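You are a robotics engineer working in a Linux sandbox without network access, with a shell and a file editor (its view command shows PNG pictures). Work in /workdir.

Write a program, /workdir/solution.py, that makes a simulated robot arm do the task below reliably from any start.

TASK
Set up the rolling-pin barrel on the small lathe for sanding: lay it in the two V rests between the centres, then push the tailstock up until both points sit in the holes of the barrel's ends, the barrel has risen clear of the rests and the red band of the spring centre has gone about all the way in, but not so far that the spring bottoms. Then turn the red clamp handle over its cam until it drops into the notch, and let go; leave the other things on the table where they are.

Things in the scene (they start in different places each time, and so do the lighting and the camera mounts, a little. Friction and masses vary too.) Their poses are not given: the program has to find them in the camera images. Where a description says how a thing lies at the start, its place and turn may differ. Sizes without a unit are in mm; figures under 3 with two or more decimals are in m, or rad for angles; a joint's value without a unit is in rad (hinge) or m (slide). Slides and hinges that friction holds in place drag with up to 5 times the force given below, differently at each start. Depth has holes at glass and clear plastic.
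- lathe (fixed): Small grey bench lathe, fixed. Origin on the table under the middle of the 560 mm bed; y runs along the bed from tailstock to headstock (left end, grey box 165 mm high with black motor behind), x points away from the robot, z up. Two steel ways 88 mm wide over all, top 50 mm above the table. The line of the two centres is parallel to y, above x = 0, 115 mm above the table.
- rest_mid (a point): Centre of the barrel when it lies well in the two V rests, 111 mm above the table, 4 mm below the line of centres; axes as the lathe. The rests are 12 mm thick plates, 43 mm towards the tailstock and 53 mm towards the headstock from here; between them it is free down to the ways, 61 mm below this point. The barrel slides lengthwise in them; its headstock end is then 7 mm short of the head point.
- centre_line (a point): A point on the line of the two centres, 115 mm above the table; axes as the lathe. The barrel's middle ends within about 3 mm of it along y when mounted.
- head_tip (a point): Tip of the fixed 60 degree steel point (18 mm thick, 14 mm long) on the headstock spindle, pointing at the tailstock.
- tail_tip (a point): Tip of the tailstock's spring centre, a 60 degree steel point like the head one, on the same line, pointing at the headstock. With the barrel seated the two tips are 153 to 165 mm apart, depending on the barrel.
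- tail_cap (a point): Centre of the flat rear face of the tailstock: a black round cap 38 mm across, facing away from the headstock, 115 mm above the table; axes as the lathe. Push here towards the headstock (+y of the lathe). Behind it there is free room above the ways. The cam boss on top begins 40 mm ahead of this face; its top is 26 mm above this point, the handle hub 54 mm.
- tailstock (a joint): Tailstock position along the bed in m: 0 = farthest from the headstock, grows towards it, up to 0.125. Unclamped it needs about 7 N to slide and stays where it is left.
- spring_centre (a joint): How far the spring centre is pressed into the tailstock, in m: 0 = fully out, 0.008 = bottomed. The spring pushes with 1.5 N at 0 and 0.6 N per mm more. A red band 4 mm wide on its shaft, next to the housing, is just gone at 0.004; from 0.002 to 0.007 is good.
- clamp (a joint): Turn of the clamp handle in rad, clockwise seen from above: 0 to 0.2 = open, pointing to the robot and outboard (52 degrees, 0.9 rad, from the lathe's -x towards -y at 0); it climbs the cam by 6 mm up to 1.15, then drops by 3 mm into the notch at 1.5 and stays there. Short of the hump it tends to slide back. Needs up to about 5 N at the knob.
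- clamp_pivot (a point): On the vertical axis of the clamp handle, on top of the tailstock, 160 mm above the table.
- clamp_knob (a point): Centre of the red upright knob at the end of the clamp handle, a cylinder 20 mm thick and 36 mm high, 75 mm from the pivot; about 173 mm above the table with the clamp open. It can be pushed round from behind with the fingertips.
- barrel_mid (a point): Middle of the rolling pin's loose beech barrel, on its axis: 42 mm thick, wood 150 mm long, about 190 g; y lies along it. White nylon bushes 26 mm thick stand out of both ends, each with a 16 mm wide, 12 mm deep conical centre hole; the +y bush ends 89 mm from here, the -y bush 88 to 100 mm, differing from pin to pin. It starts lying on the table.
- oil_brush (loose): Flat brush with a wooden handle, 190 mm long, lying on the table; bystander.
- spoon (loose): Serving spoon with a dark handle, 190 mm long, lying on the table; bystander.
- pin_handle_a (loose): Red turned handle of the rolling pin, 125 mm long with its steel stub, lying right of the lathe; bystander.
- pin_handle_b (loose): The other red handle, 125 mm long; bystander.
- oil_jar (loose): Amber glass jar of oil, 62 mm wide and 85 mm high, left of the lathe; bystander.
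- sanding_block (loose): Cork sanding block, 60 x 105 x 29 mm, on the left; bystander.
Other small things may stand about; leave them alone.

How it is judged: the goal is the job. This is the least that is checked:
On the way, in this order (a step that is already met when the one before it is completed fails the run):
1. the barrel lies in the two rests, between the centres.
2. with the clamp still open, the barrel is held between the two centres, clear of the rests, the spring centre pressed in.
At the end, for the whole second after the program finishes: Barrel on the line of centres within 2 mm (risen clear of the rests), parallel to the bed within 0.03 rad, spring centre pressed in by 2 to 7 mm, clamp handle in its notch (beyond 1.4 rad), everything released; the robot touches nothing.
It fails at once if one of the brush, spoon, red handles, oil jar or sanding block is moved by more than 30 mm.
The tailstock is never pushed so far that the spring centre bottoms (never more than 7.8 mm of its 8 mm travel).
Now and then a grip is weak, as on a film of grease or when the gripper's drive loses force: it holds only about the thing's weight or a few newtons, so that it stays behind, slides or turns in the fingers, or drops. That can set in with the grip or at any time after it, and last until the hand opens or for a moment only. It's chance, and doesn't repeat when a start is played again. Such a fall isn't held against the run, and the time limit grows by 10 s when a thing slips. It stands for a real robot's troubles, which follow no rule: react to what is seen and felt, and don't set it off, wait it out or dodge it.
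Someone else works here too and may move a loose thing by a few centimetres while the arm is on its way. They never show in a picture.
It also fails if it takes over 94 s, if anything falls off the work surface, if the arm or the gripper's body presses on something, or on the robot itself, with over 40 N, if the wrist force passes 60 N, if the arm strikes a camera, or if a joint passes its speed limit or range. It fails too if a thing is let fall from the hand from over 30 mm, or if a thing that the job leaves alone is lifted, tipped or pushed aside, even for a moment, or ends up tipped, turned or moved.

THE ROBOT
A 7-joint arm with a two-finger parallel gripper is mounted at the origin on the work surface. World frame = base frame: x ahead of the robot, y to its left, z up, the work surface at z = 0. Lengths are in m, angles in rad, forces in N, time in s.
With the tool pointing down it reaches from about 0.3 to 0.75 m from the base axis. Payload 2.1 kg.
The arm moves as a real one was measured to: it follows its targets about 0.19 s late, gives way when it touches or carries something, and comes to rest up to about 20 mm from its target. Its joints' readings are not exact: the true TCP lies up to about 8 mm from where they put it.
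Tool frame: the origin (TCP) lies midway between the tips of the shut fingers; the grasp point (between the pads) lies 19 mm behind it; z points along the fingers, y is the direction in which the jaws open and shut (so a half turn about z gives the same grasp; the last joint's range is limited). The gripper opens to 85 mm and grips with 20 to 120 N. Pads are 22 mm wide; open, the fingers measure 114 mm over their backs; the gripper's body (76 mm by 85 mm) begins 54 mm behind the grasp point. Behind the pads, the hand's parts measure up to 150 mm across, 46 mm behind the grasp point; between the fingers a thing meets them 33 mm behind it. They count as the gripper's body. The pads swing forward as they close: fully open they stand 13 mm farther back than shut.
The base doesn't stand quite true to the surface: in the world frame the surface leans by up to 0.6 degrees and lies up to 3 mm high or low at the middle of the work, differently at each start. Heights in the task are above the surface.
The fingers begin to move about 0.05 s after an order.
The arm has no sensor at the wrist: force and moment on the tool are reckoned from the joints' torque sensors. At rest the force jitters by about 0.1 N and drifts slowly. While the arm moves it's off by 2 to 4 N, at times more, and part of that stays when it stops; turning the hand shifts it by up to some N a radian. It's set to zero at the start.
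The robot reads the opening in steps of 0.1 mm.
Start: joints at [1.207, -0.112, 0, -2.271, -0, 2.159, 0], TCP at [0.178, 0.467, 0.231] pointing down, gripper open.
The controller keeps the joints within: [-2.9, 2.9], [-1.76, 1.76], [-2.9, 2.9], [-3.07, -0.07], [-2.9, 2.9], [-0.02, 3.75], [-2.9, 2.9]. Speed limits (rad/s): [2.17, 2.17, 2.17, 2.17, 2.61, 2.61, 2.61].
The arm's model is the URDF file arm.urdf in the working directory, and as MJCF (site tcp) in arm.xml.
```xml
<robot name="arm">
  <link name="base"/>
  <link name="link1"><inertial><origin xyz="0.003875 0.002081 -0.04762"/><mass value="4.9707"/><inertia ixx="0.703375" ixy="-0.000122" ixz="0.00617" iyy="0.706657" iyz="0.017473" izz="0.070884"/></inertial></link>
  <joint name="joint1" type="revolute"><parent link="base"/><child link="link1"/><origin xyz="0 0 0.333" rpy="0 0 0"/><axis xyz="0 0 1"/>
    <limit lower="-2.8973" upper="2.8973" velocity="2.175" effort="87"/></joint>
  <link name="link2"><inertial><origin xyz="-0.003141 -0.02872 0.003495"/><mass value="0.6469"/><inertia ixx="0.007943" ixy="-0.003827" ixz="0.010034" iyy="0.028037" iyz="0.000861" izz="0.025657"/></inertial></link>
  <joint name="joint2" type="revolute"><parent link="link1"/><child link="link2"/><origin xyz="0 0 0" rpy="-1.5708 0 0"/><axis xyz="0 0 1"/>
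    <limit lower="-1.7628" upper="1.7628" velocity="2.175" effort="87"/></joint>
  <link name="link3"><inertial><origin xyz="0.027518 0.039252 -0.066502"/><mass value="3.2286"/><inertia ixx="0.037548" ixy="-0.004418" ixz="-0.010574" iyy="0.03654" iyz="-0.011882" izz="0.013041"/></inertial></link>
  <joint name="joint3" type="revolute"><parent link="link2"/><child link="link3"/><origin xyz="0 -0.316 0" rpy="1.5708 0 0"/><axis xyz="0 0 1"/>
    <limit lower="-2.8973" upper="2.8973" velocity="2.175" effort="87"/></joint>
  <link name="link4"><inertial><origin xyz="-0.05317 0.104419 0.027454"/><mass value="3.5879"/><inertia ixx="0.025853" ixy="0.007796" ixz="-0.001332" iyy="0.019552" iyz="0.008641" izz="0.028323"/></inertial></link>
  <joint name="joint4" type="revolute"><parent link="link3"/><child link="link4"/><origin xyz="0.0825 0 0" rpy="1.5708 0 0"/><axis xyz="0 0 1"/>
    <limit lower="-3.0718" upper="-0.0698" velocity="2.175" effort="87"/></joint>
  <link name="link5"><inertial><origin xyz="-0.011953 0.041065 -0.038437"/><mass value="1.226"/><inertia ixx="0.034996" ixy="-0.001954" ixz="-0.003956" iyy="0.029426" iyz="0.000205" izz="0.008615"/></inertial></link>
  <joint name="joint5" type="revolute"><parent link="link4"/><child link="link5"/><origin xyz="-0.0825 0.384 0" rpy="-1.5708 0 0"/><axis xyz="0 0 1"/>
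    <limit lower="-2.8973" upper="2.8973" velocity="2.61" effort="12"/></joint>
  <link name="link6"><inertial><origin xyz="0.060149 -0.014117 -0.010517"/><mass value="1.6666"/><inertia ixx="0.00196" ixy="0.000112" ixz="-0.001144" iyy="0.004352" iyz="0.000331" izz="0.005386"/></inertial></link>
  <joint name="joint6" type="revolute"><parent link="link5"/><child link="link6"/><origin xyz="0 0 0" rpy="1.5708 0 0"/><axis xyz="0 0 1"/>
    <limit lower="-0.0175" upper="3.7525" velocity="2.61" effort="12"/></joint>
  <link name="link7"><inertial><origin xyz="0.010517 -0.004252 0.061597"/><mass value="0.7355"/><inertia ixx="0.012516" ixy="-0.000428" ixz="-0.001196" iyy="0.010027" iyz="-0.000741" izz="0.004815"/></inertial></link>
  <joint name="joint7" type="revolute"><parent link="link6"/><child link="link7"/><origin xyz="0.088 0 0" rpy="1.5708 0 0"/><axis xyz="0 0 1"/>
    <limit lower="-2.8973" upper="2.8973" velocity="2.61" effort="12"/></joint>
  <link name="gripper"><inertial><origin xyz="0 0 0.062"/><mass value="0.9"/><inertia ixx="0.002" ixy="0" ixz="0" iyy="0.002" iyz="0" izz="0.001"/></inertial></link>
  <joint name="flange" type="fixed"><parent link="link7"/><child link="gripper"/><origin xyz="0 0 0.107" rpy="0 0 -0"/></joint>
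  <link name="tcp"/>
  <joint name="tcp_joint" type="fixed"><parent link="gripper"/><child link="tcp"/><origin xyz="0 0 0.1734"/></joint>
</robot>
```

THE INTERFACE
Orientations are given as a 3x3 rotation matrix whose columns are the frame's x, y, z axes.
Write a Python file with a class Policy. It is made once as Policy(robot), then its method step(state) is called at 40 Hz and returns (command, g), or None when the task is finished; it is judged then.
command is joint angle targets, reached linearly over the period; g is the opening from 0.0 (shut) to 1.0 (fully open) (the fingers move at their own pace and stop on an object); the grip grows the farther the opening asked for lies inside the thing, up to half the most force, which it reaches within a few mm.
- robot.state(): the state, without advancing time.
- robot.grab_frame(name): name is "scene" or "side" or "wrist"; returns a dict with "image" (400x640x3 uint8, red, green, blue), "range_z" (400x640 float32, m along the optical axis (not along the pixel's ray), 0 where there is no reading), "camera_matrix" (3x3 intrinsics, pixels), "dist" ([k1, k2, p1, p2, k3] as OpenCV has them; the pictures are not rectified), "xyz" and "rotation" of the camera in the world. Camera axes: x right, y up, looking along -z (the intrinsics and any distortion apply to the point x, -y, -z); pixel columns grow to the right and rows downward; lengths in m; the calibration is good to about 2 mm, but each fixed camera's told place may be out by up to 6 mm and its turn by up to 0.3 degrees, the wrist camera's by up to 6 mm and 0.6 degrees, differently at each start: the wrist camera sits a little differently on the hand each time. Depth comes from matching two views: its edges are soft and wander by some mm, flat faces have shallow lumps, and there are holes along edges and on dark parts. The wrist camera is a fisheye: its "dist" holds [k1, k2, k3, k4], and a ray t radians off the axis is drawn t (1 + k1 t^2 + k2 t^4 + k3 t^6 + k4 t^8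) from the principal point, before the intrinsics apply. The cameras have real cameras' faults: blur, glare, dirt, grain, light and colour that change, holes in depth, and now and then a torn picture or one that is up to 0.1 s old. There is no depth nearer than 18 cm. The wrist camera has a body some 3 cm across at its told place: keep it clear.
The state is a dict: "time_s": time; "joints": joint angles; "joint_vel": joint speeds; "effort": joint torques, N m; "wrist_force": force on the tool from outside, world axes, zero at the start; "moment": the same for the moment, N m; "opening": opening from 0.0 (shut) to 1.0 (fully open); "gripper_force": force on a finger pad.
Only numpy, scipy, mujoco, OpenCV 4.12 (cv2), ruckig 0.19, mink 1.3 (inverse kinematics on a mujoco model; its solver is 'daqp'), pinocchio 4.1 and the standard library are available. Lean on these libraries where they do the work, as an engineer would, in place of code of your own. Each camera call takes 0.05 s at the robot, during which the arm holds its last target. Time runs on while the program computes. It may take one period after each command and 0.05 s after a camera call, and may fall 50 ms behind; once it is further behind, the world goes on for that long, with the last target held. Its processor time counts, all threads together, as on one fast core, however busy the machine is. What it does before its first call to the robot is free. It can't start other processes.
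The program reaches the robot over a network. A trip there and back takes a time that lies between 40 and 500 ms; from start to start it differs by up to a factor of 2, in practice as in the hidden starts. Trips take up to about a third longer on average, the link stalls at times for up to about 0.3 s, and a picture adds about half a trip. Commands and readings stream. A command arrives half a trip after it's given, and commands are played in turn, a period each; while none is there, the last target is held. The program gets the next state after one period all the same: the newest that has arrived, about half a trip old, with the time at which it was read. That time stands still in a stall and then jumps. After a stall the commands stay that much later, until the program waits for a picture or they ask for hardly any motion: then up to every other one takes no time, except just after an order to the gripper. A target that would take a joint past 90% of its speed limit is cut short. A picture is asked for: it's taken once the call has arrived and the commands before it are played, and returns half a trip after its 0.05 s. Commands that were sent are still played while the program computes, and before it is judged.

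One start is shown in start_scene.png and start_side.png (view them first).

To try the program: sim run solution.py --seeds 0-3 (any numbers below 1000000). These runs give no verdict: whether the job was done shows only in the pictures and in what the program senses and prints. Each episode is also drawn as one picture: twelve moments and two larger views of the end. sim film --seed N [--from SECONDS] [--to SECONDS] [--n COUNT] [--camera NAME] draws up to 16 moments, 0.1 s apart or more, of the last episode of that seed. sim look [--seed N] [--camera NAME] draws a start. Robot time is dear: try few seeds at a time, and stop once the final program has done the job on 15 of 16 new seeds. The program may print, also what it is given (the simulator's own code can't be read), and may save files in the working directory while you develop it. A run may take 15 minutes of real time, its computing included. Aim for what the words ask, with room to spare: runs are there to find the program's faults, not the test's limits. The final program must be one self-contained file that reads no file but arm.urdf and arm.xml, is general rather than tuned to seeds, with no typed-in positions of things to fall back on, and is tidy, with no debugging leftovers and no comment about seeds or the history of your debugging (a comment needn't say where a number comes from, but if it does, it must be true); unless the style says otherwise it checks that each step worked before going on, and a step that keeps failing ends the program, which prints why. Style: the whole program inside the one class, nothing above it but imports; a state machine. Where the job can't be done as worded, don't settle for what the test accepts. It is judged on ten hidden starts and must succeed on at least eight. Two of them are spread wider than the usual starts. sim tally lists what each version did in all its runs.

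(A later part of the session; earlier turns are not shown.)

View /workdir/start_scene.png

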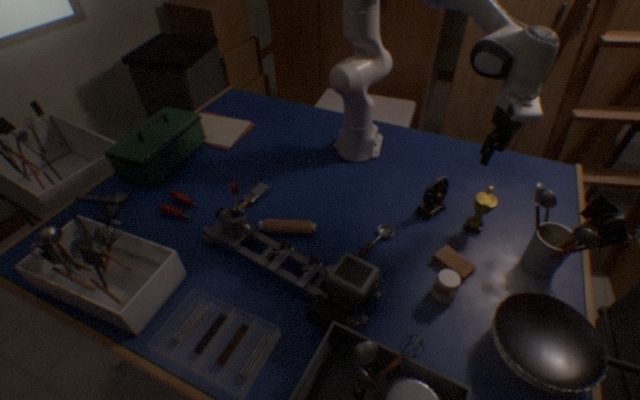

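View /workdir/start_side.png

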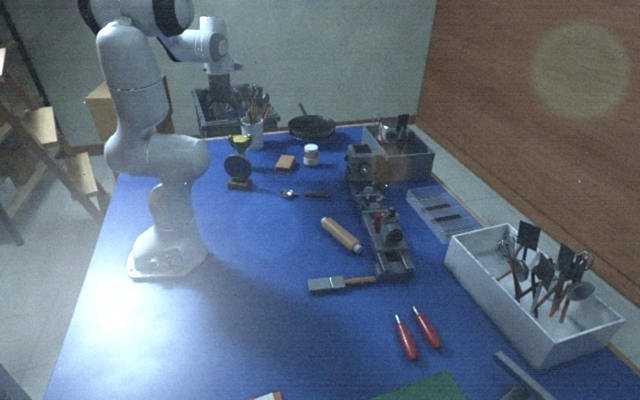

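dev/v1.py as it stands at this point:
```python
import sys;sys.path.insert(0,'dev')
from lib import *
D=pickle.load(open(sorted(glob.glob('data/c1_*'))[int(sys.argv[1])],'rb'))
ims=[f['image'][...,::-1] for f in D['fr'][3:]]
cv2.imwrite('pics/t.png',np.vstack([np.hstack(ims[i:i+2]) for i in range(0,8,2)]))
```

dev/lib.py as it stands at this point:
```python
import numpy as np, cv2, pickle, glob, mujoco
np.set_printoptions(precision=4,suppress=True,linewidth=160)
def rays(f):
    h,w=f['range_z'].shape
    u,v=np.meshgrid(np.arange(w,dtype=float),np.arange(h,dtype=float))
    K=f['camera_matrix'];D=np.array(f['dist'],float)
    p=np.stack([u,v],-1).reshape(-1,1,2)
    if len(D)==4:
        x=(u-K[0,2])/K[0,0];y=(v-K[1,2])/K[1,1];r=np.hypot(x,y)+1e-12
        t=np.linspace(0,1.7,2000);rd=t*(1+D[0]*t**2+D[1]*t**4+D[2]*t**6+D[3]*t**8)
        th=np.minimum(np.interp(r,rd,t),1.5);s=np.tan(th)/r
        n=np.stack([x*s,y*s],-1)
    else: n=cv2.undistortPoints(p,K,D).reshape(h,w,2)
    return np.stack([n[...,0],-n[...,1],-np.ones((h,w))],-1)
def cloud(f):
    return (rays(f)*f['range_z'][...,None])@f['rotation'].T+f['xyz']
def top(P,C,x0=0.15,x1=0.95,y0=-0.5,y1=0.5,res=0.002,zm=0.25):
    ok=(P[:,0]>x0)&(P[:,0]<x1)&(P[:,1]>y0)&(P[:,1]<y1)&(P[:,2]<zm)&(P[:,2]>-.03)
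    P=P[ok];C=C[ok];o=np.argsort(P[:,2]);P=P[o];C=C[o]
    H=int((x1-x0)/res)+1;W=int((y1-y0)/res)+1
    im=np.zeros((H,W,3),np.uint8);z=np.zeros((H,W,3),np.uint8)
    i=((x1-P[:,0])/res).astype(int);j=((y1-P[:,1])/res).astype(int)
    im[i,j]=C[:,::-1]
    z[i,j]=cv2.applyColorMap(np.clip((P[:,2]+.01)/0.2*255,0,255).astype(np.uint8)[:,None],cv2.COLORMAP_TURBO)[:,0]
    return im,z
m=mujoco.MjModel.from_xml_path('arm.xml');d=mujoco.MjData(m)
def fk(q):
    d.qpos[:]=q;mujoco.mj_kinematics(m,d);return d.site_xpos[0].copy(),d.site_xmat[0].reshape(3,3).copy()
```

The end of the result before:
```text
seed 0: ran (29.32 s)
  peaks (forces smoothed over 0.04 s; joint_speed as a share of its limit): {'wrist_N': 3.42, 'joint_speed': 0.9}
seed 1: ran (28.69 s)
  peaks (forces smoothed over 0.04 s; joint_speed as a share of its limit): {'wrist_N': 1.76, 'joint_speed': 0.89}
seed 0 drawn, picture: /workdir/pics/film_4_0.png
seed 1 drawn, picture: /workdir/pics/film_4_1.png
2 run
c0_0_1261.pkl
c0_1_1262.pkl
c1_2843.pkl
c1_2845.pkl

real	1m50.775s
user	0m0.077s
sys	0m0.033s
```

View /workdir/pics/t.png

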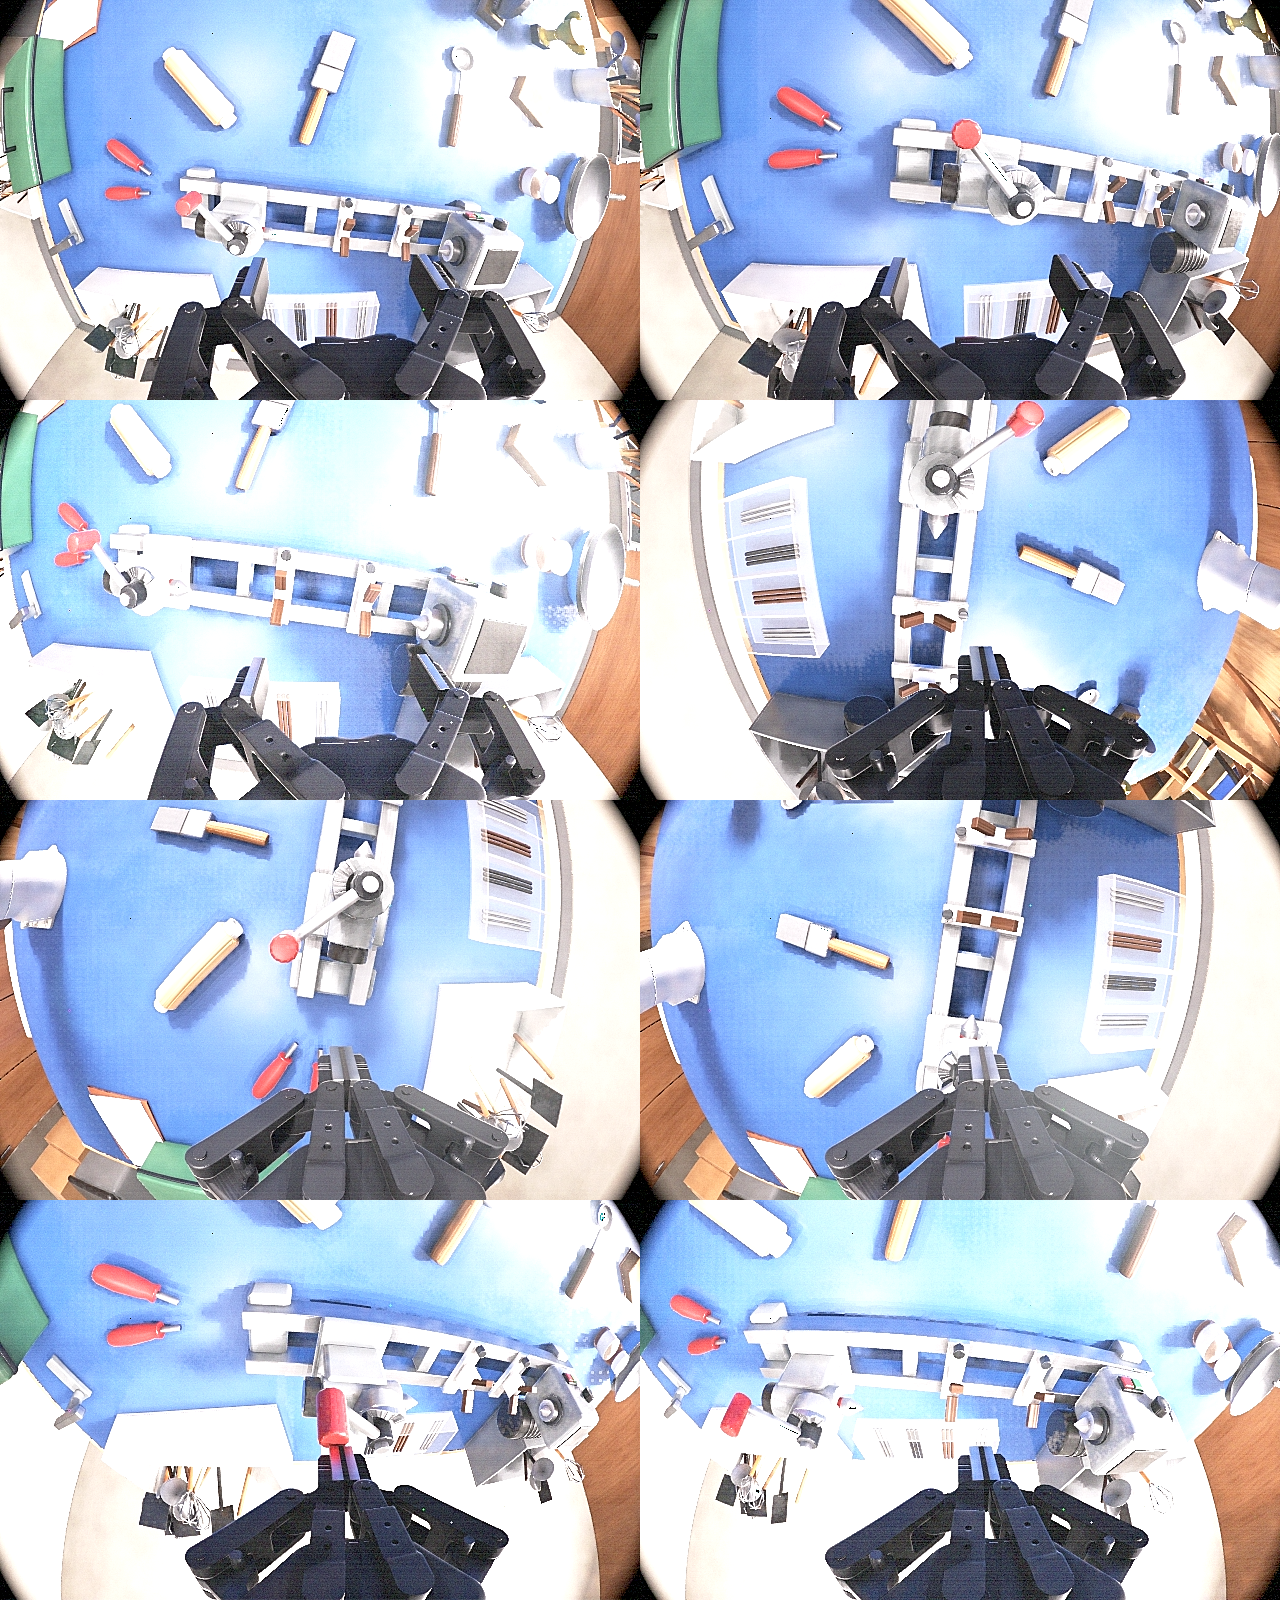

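```bash
cd /workdir; python dev/v1.py 1; cat > dev/v2.py <<'E'
import sys;sys.path.insert(0,'dev')
from lib import *
D=pickle.load(open(sorted(glob.glob('data/c1_*'))[int(sys.argv[1])],'rb'))
rows=[]
for i in (2,4,5,6,7):
    f=D['fr'][i];P=cloud(f);ok=f['range_z']>0
    rows.append(np.hstack(top(P[ok],f['image'][ok],.35,.72,-.36,.34,res=0.0012)))
cv2.imwrite('pics/t2.png',np.vstack(rows))
E
python dev/v2.py 1
cat > dev/v3.py <<'E'
import sys;sys.path.insert(0,'dev')
from lib import *
for fn in sorted(glob.glob('data/c1_*')):
    D=pickle.load(open(fn,'rb'));L=D['log']
    for k in range(0,len(L),20):
        st,q=L[k];print(k,'%.2f'%st['time_s'],((st['joints']-q)*1000).round(1),((fk(st['joints'])[0]-fk(q)[0])*1000).round(1),(fk(st['joints'])[0]*1000).round(1),st['wrist_force'].round(1))
    for f in D['fr'][2:]:
        p,R=fk(f['st']['joints']);print(R.T@(f['xyz']-p),cv2.Rodrigues(R.T@f['rotation'])[0].ravel())
E
python dev/v3.py; python -c "import matplotlib"
```

View /workdir/pics/t.png

View /workdir/pics/t2.png

```text
0 0.00 [ 0.  0.  0. -0.  0.  0. -0.] [-0.  0. -0.] [177.8 467.1 229. ] [0. 0. 0.]
20 0.78 [ 87.4  64.1  -0.  -73.7   0.  137.1 -18.5] [-38.3  21.3 -54. ] [181.6 466.9 230. ] [-2.8  1.1 -1.7]
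40 1.28 [ 29.2  36.8  -4.2 -26.4  -0.   67.9 -30.9] [ -6.   14.4 -24.7] [244.  434.4 305.3] [-0.3  0.3  0.2]
60 1.78 [115.2 -17.5  -4.4 -28.1   0.   23.8 -12.4] [-46.6  29.   -2.7] [256.7 421.5 324.5] [-1.2  1.4  0.1]
80 2.27 [286.7 -69.8  -5.2 -68.    0.    1.4   2.1] [-102.1  102.8    3.3] [357.1 349.3 319.2] [-1.2  1.4 -0. ]
100 2.77 [219.4 -50.  -10.3 -49.3   0.  -14.2   8.3] [-41.3 105.6   2.2] [500.9 156.6 305.4] [ 2.3 -0.5 -0.6]
120 3.28 [ 25.6 -11.3 -10.9 -20.3   0.   -8.3   3.2] [-9.2  8.  -4.1] [540.8   8.  295.9] [ 2.5 -2.7 -0.5]
140 3.78 [  9.   -7.4  -9.9 -16.    0.   -8.3   3.2] [-7.7 -0.5 -4.2] [542.3  -0.5 295.8] [ 1.5 -2.  -1.1]
160 4.28 [  9.   -7.5  -9.9 -16.    0.   -8.3   3.2] [-7.7 -0.5 -4.2] [542.3  -0.5 295.8] [ 1.6 -1.9 -1.1]
180 5.11 [  91.8 -118.    -9.9  -98.6   -0.   -32.7   90.9] [-36.6  48.2  17.6] [546.4  -5.1 294.2] [ 0.8 -1.3 -0.2]
200 5.61 [  73.3 -115.2   -9.9 -107.5    0.   -18.1   77.5] [-26.9  45.4  19.5] [ 592.  -100.5  251.6] [ 2.4 -2.4 -0.1]
220 6.11 [  6.3  -1.2  -8.9 -16.8   0.   -2.   14. ] [-7.1 -0.  -7.2] [ 612.9 -150.   222.8] [ 2.  -1.6 -1.5]
240 6.61 [  6.3  -1.2  -7.3 -12.6   0.   -2.   14. ] [-5.3  0.6 -5.2] [ 614.7 -149.4  224.8] [ 2.7 -2.6 -1.2]
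260 7.27 [-40.    3.7  -6.8  -5.5   0.   -4.1 -32.3] [ -9.9 -28.3  -5.3] [ 614.8 -149.1  224.8] [ 2.6 -2.5 -1.1]
280 7.77 [-158.2   30.7    3.    33.3   -0.   -15.9 -169.9] [  3.7 -97.7  -5.3] [629.9 -58.5 224.8] [ 3.5 -3.8 -1. ]
300 8.26 [ -4.3  37.5   5.3  40.2   0.  -18.9 -22.7] [ 6.2  1.5 -6.5] [626.2  81.5 223.5] [ 2.7 -2.2 -0.5]
320 8.77 [  1.3  35.8   1.2  37.9   0.  -18.9 -16.6] [ 5.4  2.3 -6.5] [625.4  82.3 223.5] [ 2.8 -2.8 -0.6]
340 9.43 [  1.5  36.1   1.2  38.3   0.  -19.  -12.9] [ 5.4  2.4 -6.5] [625.3  82.2 223.5] [ 2.6 -2.9 -0.4]
360 9.93 [ 24.   57.9   1.2  68.    0.  -27.9 272.1] [10.6 17.1 -7. ] [624.5  81.9 223.3] [ 3.1 -3.2  1.1]
380 10.43 [ 43.8  84.6   0.2 105.5   0.  -44.  548.9] [18.5 28.2 -6.7] [615.5  57.6 223.9] [ 2.6  0.2 -0.3]
400 10.93 [ 28.2  69.8  -0.2  84.4   0.  -41.6 369.3] [14.7 16.8 -6.1] [596.9  20.4 224. ] [-0.8  0.5 -1.3]
420 11.43 [  5.6  38.5  -0.2  41.3   0.  -32.3  48.2] [ 3.6  3.1 -6.3] [583.6   3.1 223.7] [-0.9  0.7 -1.1]
440 11.93 [  5.   35.   -0.2  35.9  -0.  -30.5  19.1] [ 2.3  2.8 -6.6] [582.3   2.8 223.4] [-0.5  1.1 -0.3]
460 12.59 [  5.3  34.9  -0.2  35.8   0.  -30.5  17. ] [ 2.3  2.9 -6.5] [582.3   2.8 223.5] [-0.5  1.2 -0.4]
480 13.09 [  23.6   27.3   -0.3   25.4    0.   -27.5 -152. ] [-0.2 13.6 -6.7] [582.4  -0.  223.5] [-1.3  1.7 -0.2]
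500 13.59 [  54.8    2.3   -0.8   -8.8    0.   -15.2 -406.2] [-5.8 32.2 -6.7] [582.6 -26.7 223.7] [ 0.3  1.3 -0.1]
520 14.09 [  69.7  -31.3   -2.   -48.2    0.     0.7 -530.5] [-8.6 42.5 -3.4] [581.8 -83.  227. ] [ 1.3 -0.6 -0.2]
540 14.59 [  56.9  -29.    -2.8  -48.4    0.    12.5 -442.1] [-3.1 35.1 -3.7] [ 582.5 -150.8  226.6] [ 2.3 -5.  -1.2]
560 15.08 [  26.2  -17.3   -2.9  -36.1   -0.    18.4 -211.2] [-2.  15.9 -4.5] [ 578.7 -200.5  225.5] [ 0.4 -6.  -0.4]
580 15.59 [  4.5  -8.1  -2.9 -25.3   0.   19.1 -31.2] [-3.1  2.2 -5. ] [ 576.9 -217.8  225. ] [ 0.4 -7.5 -0.8]
600 16.09 [  4.2  -7.6  -2.9 -24.6   0.   19.1 -19.6] [-3.  2. -5.] [ 577. -218.  225.] [ 0.4 -5.8 -0.8]
620 16.75 [  1.5  -7.1  -3.  -23.8  -0.   18.9 -22.2] [-3.4  0.3 -5. ] [ 577.  -218.1  225. ] [ 0.2 -5.7 -0.8]
640 17.26 [-118.8   21.6   -2.6   16.2    0.     7.7 -136.6] [-14.  -73.4  -5.1] [ 582.9 -201.8  225. ] [ -0.9 -10.5  -1.3]
660 17.76 [-45.8  46.    2.5  44.9   0.   -2.1 -63.6] [  9.6 -27.4  -7.4] [609.6 -77.8 222.6] [-0.2 -7.  -0.5]
680 18.25 [  0.3  35.    1.7  30.5   0.   -2.2 -18.5] [ 7.9  0.6 -7.3] [607.9 -49.4 222.7] [ 0.  -8.2 -0.6]
700 18.76 [  0.3  34.8   1.7  29.9   0.   -2.2 -18.5] [ 7.7  0.6 -7.5] [607.7 -49.4 222.5] [ 0.3 -8.5 -0.3]
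720 19.43 [  15.8   68.4    1.7  105.5 -100.5 -109.9  278.3] [ 3.4 -7.3 -3.5] [607.1 -49.4 222.2] [ 0.6 -8.4 -0.4]
740 19.93 [  49.3  156.    -0.6  279.7 -293.9 -322.   872.7] [21.8 34.6 -5.9] [621.6 -39.4 214.4] [ 1.  -5.9  0.3]
760 20.43 [  28.8  120.7   -3.1  191.5 -179.3 -199.7  592.6] [50.2 46.6 -1.5] [ 602.6 -100.7  209. ] [ 4.5 -3.7  1. ]
780 20.93 [  0.4  29.7  -4.8  27.3 -16.  -22.8  30.9] [ 6.3  1.5 -6.2] [ 556.3 -148.5  203.8] [ 1.9 -2.6  0.3]
800 21.43 [  0.4  28.2  -4.8  22.3 -16.  -21.1  24.1] [ 4.4  1.6 -7.6] [ 554.4 -148.4  202.4] [ 2.8 -2.6  2.7]
820 22.09 [ -30.1   34.8   -4.8   37.1  147.   -36.7 -163.3] [ -0.4 -17.4  -9.5] [ 554.4 -148.4  202.4] [ 2.8 -2.6  2.7]
840 22.59 [-157.5   68.2   -2.1  104.6  809.6 -101.4 -947.2] [   1.8 -129.9  -10.1] [ 562.3 -122.2  204.2] [ 0.8 -5.7  1.2]
860 23.09 [ -30.1   48.8    5.7   52.6  182.9  -36.2 -214. ] [ 16.2 -29.4  -5.1] [566.2  20.6 204.9] [ 2.3 -2.5  2.2]
880 23.59 [  1.3  30.4   5.8  23.   22.  -18.4 -27.6] [ 3.9  0.2 -8.5] [553.9  50.2 201.5] [ 3.3 -3.7  1.8]
900 24.43 [  2.9  30.8   5.8  24.4  11.6 -19.7 -15.9] [ 3.9  1.7 -8.5] [553.9  50.3 201.5] [ 3.1 -4.   1.5]
920 24.93 [  3.5  31.    5.5  25.    7.3 -20.2 -11.1] [ 3.9  2.1 -8.4] [553.9  50.  201.6] [ 2.5 -3.5  1.5]
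940 25.43 [  5.6  31.7   3.   26.6  -7.2 -21.5   5.1] [ 3.9  2.8 -8.6] [553.9  48.8 201.4] [ 2.9 -2.8  2. ]
960 25.93 [  6.9  32.2   2.2  27.8 -20.4 -22.2  21.8] [ 3.9  4.  -8.6] [553.9  48.  201.4] [ 2.5 -2.8  2.3]
980 26.43 [  7.9  32.4   1.9  28.8 -31.5 -22.9  38.9] [ 3.8  5.1 -8.6] [553.8  47.1 201.4] [ 2.2 -3.4  2.9]
1000 26.92 [  8.3  32.5   1.9  29.2 -38.5 -23.5  52.6] [ 3.8  5.8 -8.6] [553.8  45.8 201.4] [ 1.9 -3.4  1.7]
1020 27.43 [  7.5  32.4   1.9  28.7 -34.5 -22.9  48.2] [ 3.8  5.3 -8.6] [553.8  43.8 201.4] [ 3.2 -2.1  1.3]
[-0.0848  0.0114 -0.1422] [ 2.0416 -2.0393 -0.3453]
[-0.0848  0.0114 -0.1422] [ 2.0416 -2.0393 -0.3453]
[-0.0848  0.0114 -0.1422] [ 2.0416 -2.0392 -0.3453]
[-0.0848  0.0114 -0.1422] [ 2.0416 -2.0393 -0.3453]
[-0.0848  0.0114 -0.1422] [ 2.0416 -2.0393 -0.3453]
[-0.0848  0.0114 -0.1422] [ 2.0416 -2.0393 -0.3454]
[-0.0848  0.0114 -0.1422] [ 2.0416 -2.0392 -0.3453]
[-0.0848  0.0114 -0.1422] [ 2.0416 -2.0392 -0.3453]
[-0.0848  0.0114 -0.1422] [ 2.0416 -2.0392 -0.3453]
0 0.00 [ 0.  0.  0. -0.  0.  0. -0.] [-0.  0. -0.] [177.8 467.1 229. ] [0. 0. 0.]
20 0.71 [ 80.9  63.4  -0.  -69.1   0.  133.2 -18.5] [-34.9  20.9 -52. ] [185.  466.5 232. ] [-2.6  0.8 -2.5]
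40 1.21 [ 18.7  26.8  -4.7 -19.    0.   53.2 -30.6] [ -1.9  10.6 -17.5] [248.1 430.6 312.5] [0.2 0.1 0.8]
60 1.70 [115.4 -17.7  -4.7 -28.1   0.   23.6 -12.8] [-46.7  28.9  -2.6] [256.7 421.4 324.6] [-1.4  1.  -0.3]
80 2.20 [286.9 -69.7  -5.3 -68.    0.    1.3   1.9] [-102.1  102.7    3.3] [357.1 349.3 319.2] [-1.2  1.3 -0.4]
100 2.71 [212.  -48.4 -10.3 -48.2   0.  -13.9   8. ] [-39.8 102.    1.9] [502.4 153.  305.1] [-1.3  1.5  0.2]
120 3.21 [ 25.6 -11.2 -10.9 -20.2   0.   -8.4   3.2] [-9.2  8.  -4.2] [540.8   8.  295.8] [-1.7 -0.2  0.2]
140 3.71 [  9.   -7.4  -9.9 -16.    0.   -8.3   3.2] [-7.7 -0.5 -4.2] [542.3  -0.5 295.8] [-2.6  2.1 -0.5]
160 4.21 [  9.   -7.5  -9.9 -16.    0.   -8.3   3.2] [-7.7 -0.5 -4.2] [542.3  -0.5 295.8] [-2.7  2.3 -0.6]
180 4.97 [  87.1 -113.1   -9.9  -95.2    0.   -30.2   86.9] [-35.   45.7  16.7] [548.1  -7.6 293.3] [-3.4  1.3  0.3]
200 5.46 [  64.7 -103.1   -9.9  -98.9    0.   -15.2   69.2] [-24.8  39.8  16.4] [ 594.1 -106.2  248.5] [-2.4  1.3  0.3]
220 5.97 [  6.4  -1.3  -8.5 -15.9   0.   -2.   14.1] [-6.7  0.2 -6.7] [ 613.3 -149.8  223.3] [-4.5  1.1  0.2]
240 6.47 [  6.4  -1.3  -7.4 -12.7  -0.   -2.   14.1] [-5.3  0.6 -5.2] [ 614.7 -149.4  224.8] [-4.3  0.8 -0.6]
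260 7.09 [-39.9   3.6  -6.3  -5.6   0.   -4.2 -32.2] [ -9.8 -27.9  -5.2] [ 614.9 -148.7  224.8] [-4.  -0.1 -0.6]
280 7.59 [-138.3   30.6    3.7   33.2    0.   -15.9 -150.3] [  4.7 -84.7  -5.3] [630.9 -45.6 224.8] [-1.4 -0.5 -0.6]
300 8.09 [ -0.5  37.2   5.3  39.5   0.  -19.  -18.9] [ 5.6  3.9 -6.6] [625.6  83.9 223.4] [-2.7  1.3  0.6]
320 8.59 [  1.3  35.8   1.2  37.9   0.  -19.  -16.6] [ 5.3  2.3 -6.5] [625.3  82.3 223.5] [-3.1  0.6  0.3]
340 9.22 [  1.6  36.1   1.2  38.3   0.  -19.1 -12.9] [ 5.4  2.5 -6.5] [625.3  82.3 223.5] [-3.2  0.5  0.4]
360 9.72 [ 22.2  55.8   1.2  65.1   0.  -28.  236.8] [ 9.8 15.9 -7. ] [623.7  80.7 223.3] [-2.7  2.   0.6]
380 10.21 [ 35.   76.4   0.1  94.1   0.  -41.3 439.1] [16.2 22.4 -6.6] [613.2  51.8 224. ] [-0.7 -0.6 -1.3]
400 10.72 [ 20.2  60.7  -0.2  71.8  -0.  -38.9 264.5] [11.5 11.9 -6.1] [593.8  15.6 224. ] [1.3 0.7 0.7]
420 11.21 [  5.   36.6  -0.2  38.7   0.  -31.7  33.3] [ 2.9  2.8 -6.3] [582.9   2.8 223.7] [1.6 0.9 0. ]
440 11.72 [  5.   35.   -0.2  35.9  -0.  -30.6  18.9] [ 2.3  2.8 -6.6] [582.3   2.8 223.4] [ 2.3  0.9 -0.2]
460 12.34 [  5.2  34.9  -0.2  35.8  -0.  -30.5  17. ] [ 2.3  2.9 -6.6] [582.3   2.8 223.4] [ 2.3  0.6 -0.2]
480 12.83 [  22.4   27.4   -0.2   25.4    0.   -27.5 -146.5] [-0.1 12.9 -6.7] [582.4  -0.7 223.5] [ 2.7  1.6 -0. ]
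500 13.34 [  49.8    2.3   -0.8   -8.9    0.   -14.8 -368.7] [-5.8 29.3 -6.6] [582.6 -29.6 223.8] [0.4 0.9 0.5]
520 13.84 [  62.3  -30.1   -2.   -46.    -0.     0.7 -474.5] [-8.5 38.  -3.2] [582.  -87.5 227.3] [-2.8  1.4 -0.3]
540 14.34 [  50.1  -26.6   -2.8  -45.5    0.    12.5 -390.7] [-3.3 30.9 -3.8] [ 582.3 -155.   226.5] [-4.4  1.8 -0.1]
560 14.84 [  21.8  -15.7   -2.9  -34.2    0.    18.4 -177.1] [-2.3 13.2 -4.6] [ 578.4 -203.2  225.5] [-3.7  5.5 -0.3]
580 15.34 [  4.3  -7.9  -2.9 -25.1   0.   19.1 -28.1] [-3.1  2.1 -5.1] [ 576.9 -217.9  224.9] [-3.3  4.9 -0.8]
600 15.84 [  4.2  -7.6  -3.  -24.5   0.   19.1 -19.6] [-3.   1.9 -5. ] [ 577.  -218.1  225. ] [-3.8  4.8 -0.7]
620 16.46 [  1.5  -7.1  -2.9 -23.8   0.   18.9 -22.2] [-3.4  0.3 -5. ] [ 577. -218.  225.] [-4.1  4.6 -0.6]
640 16.96 [-107.7   21.6   -2.3   16.2    0.     7.7 -124.7] [-11.8 -66.7  -5.1] [ 585.2 -195.1  225. ] [-4.4  2.2  0.6]
660 17.46 [-35.7  45.4   2.4  43.4   0.   -2.1 -53.9] [  9.8 -21.3  -7.8] [609.8 -71.7 222.2] [-2.7  4.9  1.2]
680 17.95 [  0.5  34.8   1.6  30.3   0.   -2.2 -18.4] [ 7.9  0.6 -7.3] [607.9 -49.4 222.7] [-3.3  4.9  0.2]
700 18.46 [  0.5  34.8   1.6  29.9   0.   -2.2 -18.4] [ 7.7  0.6 -7.5] [607.7 -49.4 222.5] [-3.4  4.2  0.5]
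720 19.08 [  16.    67.5    1.6  104.   -99.5 -109.2  269.9] [ 3.1 -7.1 -3.6] [606.8 -49.1 222.1] [-3.   2.8  0.3]
740 19.58 [  43.6  146.4   -1.1  255.7 -260.8 -286.7  781.8] [22.6 32.6 -6.4] [622.5 -41.5 213.8] [-4.4  2.6 -0.3]
760 20.08 [  24.8  110.7   -3.2  169.6 -152.  -170.7  499.3] [45.9 39.9 -2.3] [ 598.3 -107.4  208.2] [-3.8  1.9 -0.7]
780 20.58 [ -1.5  30.4  -5.2  23.3 -16.4 -21.4  27.4] [ 4.2  0.3 -8.4] [ 554.2 -149.7  201.6] [-2.1 -0.3 -0.7]
800 21.08 [ -1.5  29.1  -5.2  23.1 -16.4 -21.4  23.3] [ 4.3  0.3 -7.8] [ 554.3 -149.7  202.2] [-3.1 -1.2 -0.5]
820 21.70 [ -31.9   35.7   -5.2   38.   146.5  -37.1 -164.2] [ -0.4 -18.6  -9.6] [ 554.3 -149.6  202.3] [-3.3 -1.4 -0.6]
840 22.21 [ -93.8   60.5   -1.8   82.7  448.6  -68.4 -534.8] [ 11.8 -82.4  -6.3] [572.3 -74.7 208. ] [-2.9 -1.1 -0.4]
860 22.71 [  0.5  35.6   5.5  27.7  36.5 -19.8 -42.7] [ 5.5 -1.4 -9. ] [555.5  48.6 201. ] [-2.7  1.5 -1.9]
880 23.21 [  1.4  30.4   5.5  23.   21.9 -18.4 -27.6] [ 3.9  0.1 -8.5] [553.9  50.1 201.5] [-2.6  0.9 -0.4]
900 23.83 [  3.   30.8   5.5  24.4  11.4 -19.6 -15.9] [ 3.9  1.6 -8.5] [553.9  50.1 201.5] [-2.4  0.7 -0.4]
920 24.32 [  3.6  31.    5.4  25.    7.2 -20.1 -11.2] [ 3.9  2.1 -8.5] [553.9  50.1 201.5] [-2.7  0.9 -0.3]
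940 24.83 [  5.7  31.6   2.8  26.5  -7.3 -21.4   5. ] [ 3.9  2.7 -8.5] [553.9  48.7 201.5] [-3.2  1.  -0.5]
960 25.33 [  6.6  32.1   2.1  27.7 -20.  -22.   21.8] [ 3.9  3.7 -8.6] [553.9  47.7 201.4] [-3.1  1.5 -0.7]
980 25.82 [  7.8  32.4   1.9  28.6 -29.9 -22.8  38.6] [ 3.8  4.9 -8.6] [553.8  46.9 201.4] [-3.6  2.  -0.8]
1000 26.33 [  8.3  32.4   1.9  29.2 -38.  -23.4  52.2] [ 3.8  5.8 -8.6] [553.8  45.8 201.4] [-2.9  1.1 -1.6]
1020 26.80 [  7.5  32.3   1.9  28.7 -34.4 -22.9  48.1] [ 3.8  5.3 -8.6] [553.8  43.8 201.4] [-3.3  0.5 -1.1]
[-0.0848  0.0114 -0.1422] [ 2.0416 -2.0392 -0.3453]
[-0.0848  0.0114 -0.1422] [ 2.0416 -2.0393 -0.3453]
[-0.0848  0.0114 -0.1422] [ 2.0416 -2.0392 -0.3453]
[-0.0848  0.0114 -0.1422] [ 2.0416 -2.0393 -0.3453]
[-0.0848  0.0114 -0.1422] [ 2.0416 -2.0393 -0.3453]
[-0.0848  0.0114 -0.1422] [ 2.0416 -2.0393 -0.3453]
[-0.0848  0.0114 -0.1422] [ 2.0416 -2.0393 -0.3453]
[-0.0848  0.0114 -0.1422] [ 2.0416 -2.0392 -0.3453]
[-0.0848  0.0114 -0.1422] [ 2.0416 -2.0393 -0.3453]
Traceback (most recent call last):
  File "<string>", line 1, in <module>
    import matplotlib
ModuleNotFoundError: No module named 'matplotlib'
```

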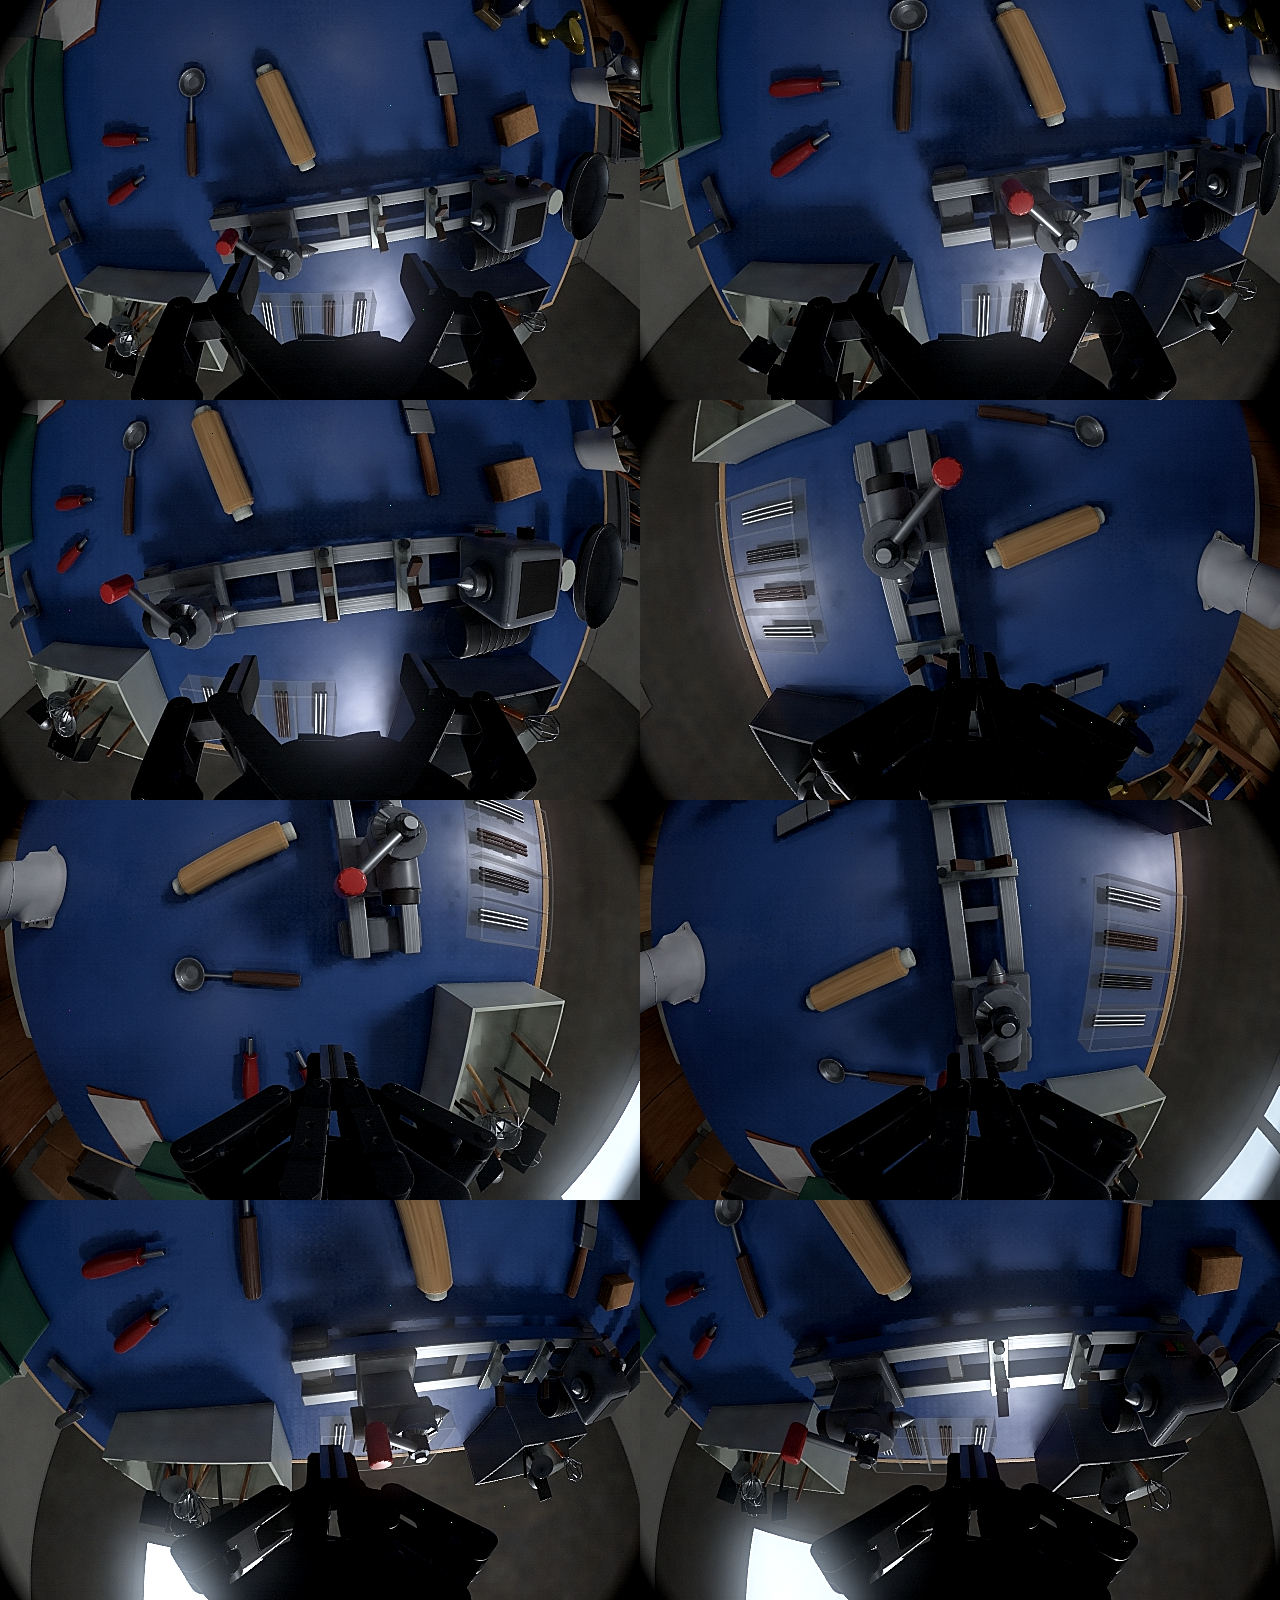

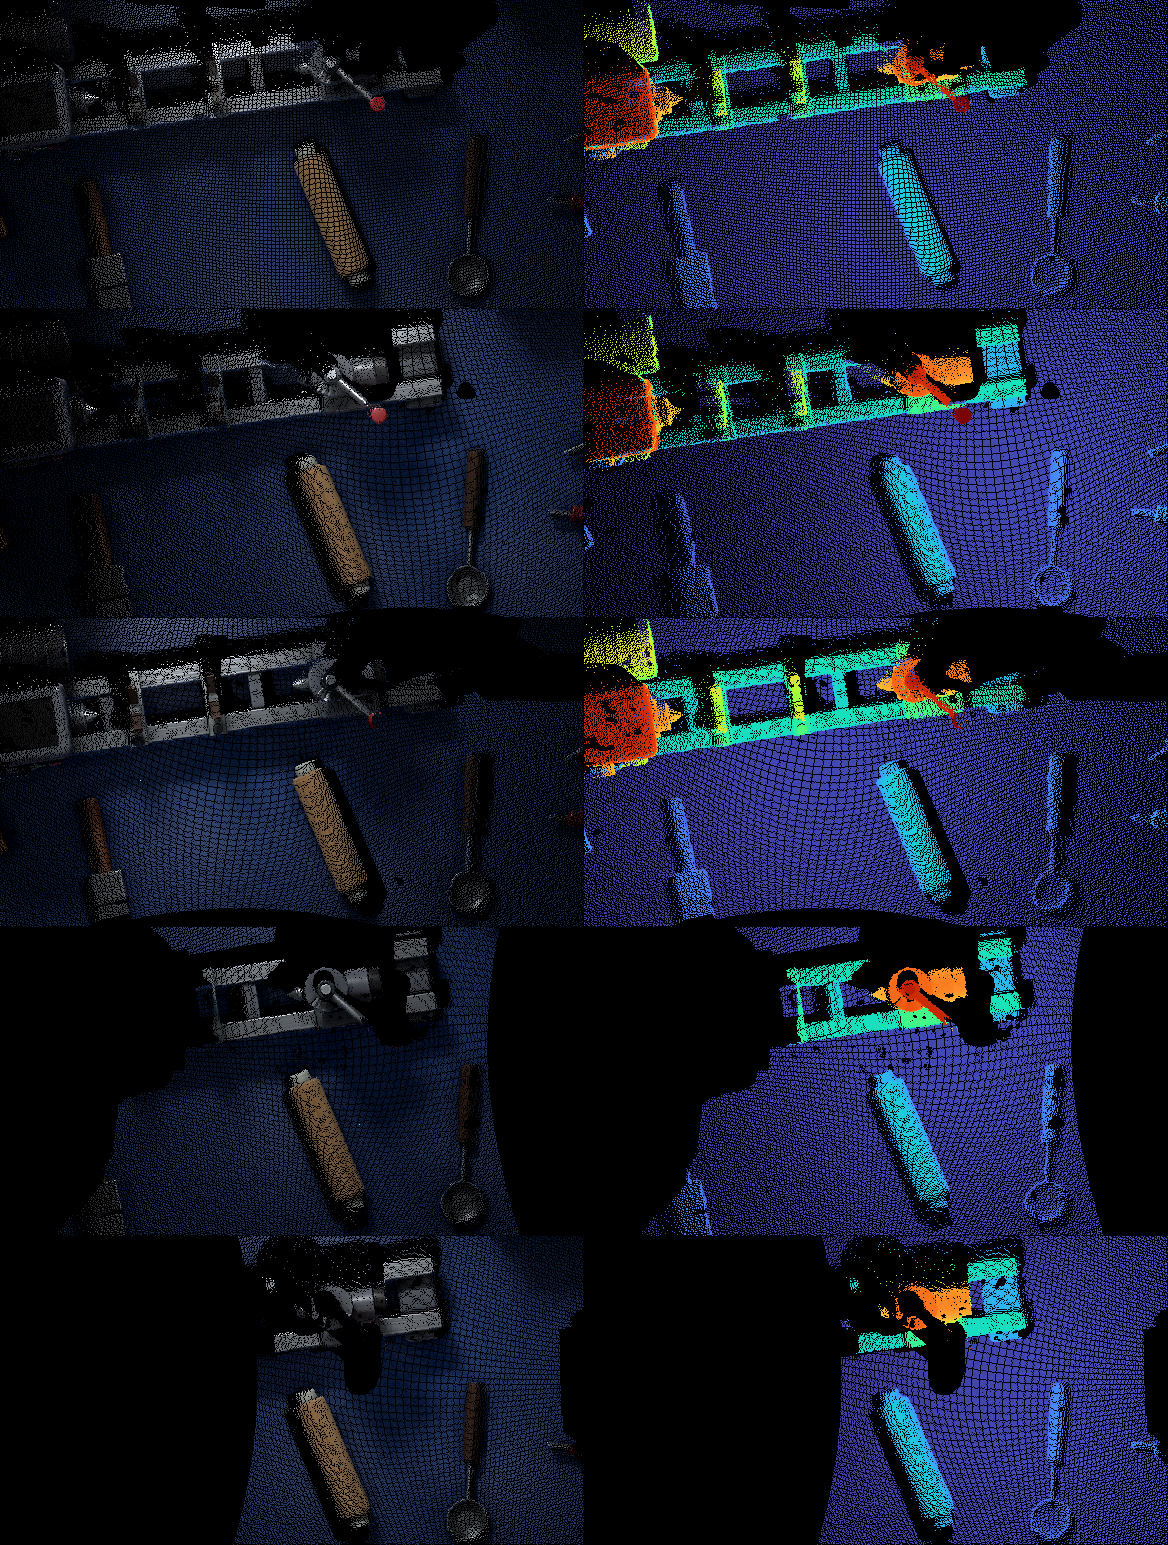

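```bash
cd /workdir; cat > dev/v4.py <<'E'
import sys;sys.path.insert(0,'dev')
from lib import *
F=[pickle.load(open(fn,'rb'))['fr'] for fn in sorted(glob.glob('data/c1_*'))]
def crop(s,i,u,v,g):
    im=F[s][i]['image'][v-40:v+40,u-50:u+50,::-1]/255.
    return cv2.resize((im**g*255).astype(np.uint8),None,fx=5,fy=5,interpolation=cv2.INTER_CUBIC)
a=[crop(0,5,160,190,2.5),crop(0,8,325,230,2.5),crop(0,10,190,210,2.5)]
b=[crop(1,5,210,220,.5),crop(1,8,355,190,.5),crop(1,10,245,220,.5)]
c=[crop(0,6,300,100,2.5),crop(1,6,250,160,.5),crop(1,5,470,180,.5)]
cv2.imwrite('pics/t.png',np.vstack([np.hstack(a),np.hstack(b),np.hstack(c)]))
E
python dev/v4.py
```

View /workdir/pics/t.png

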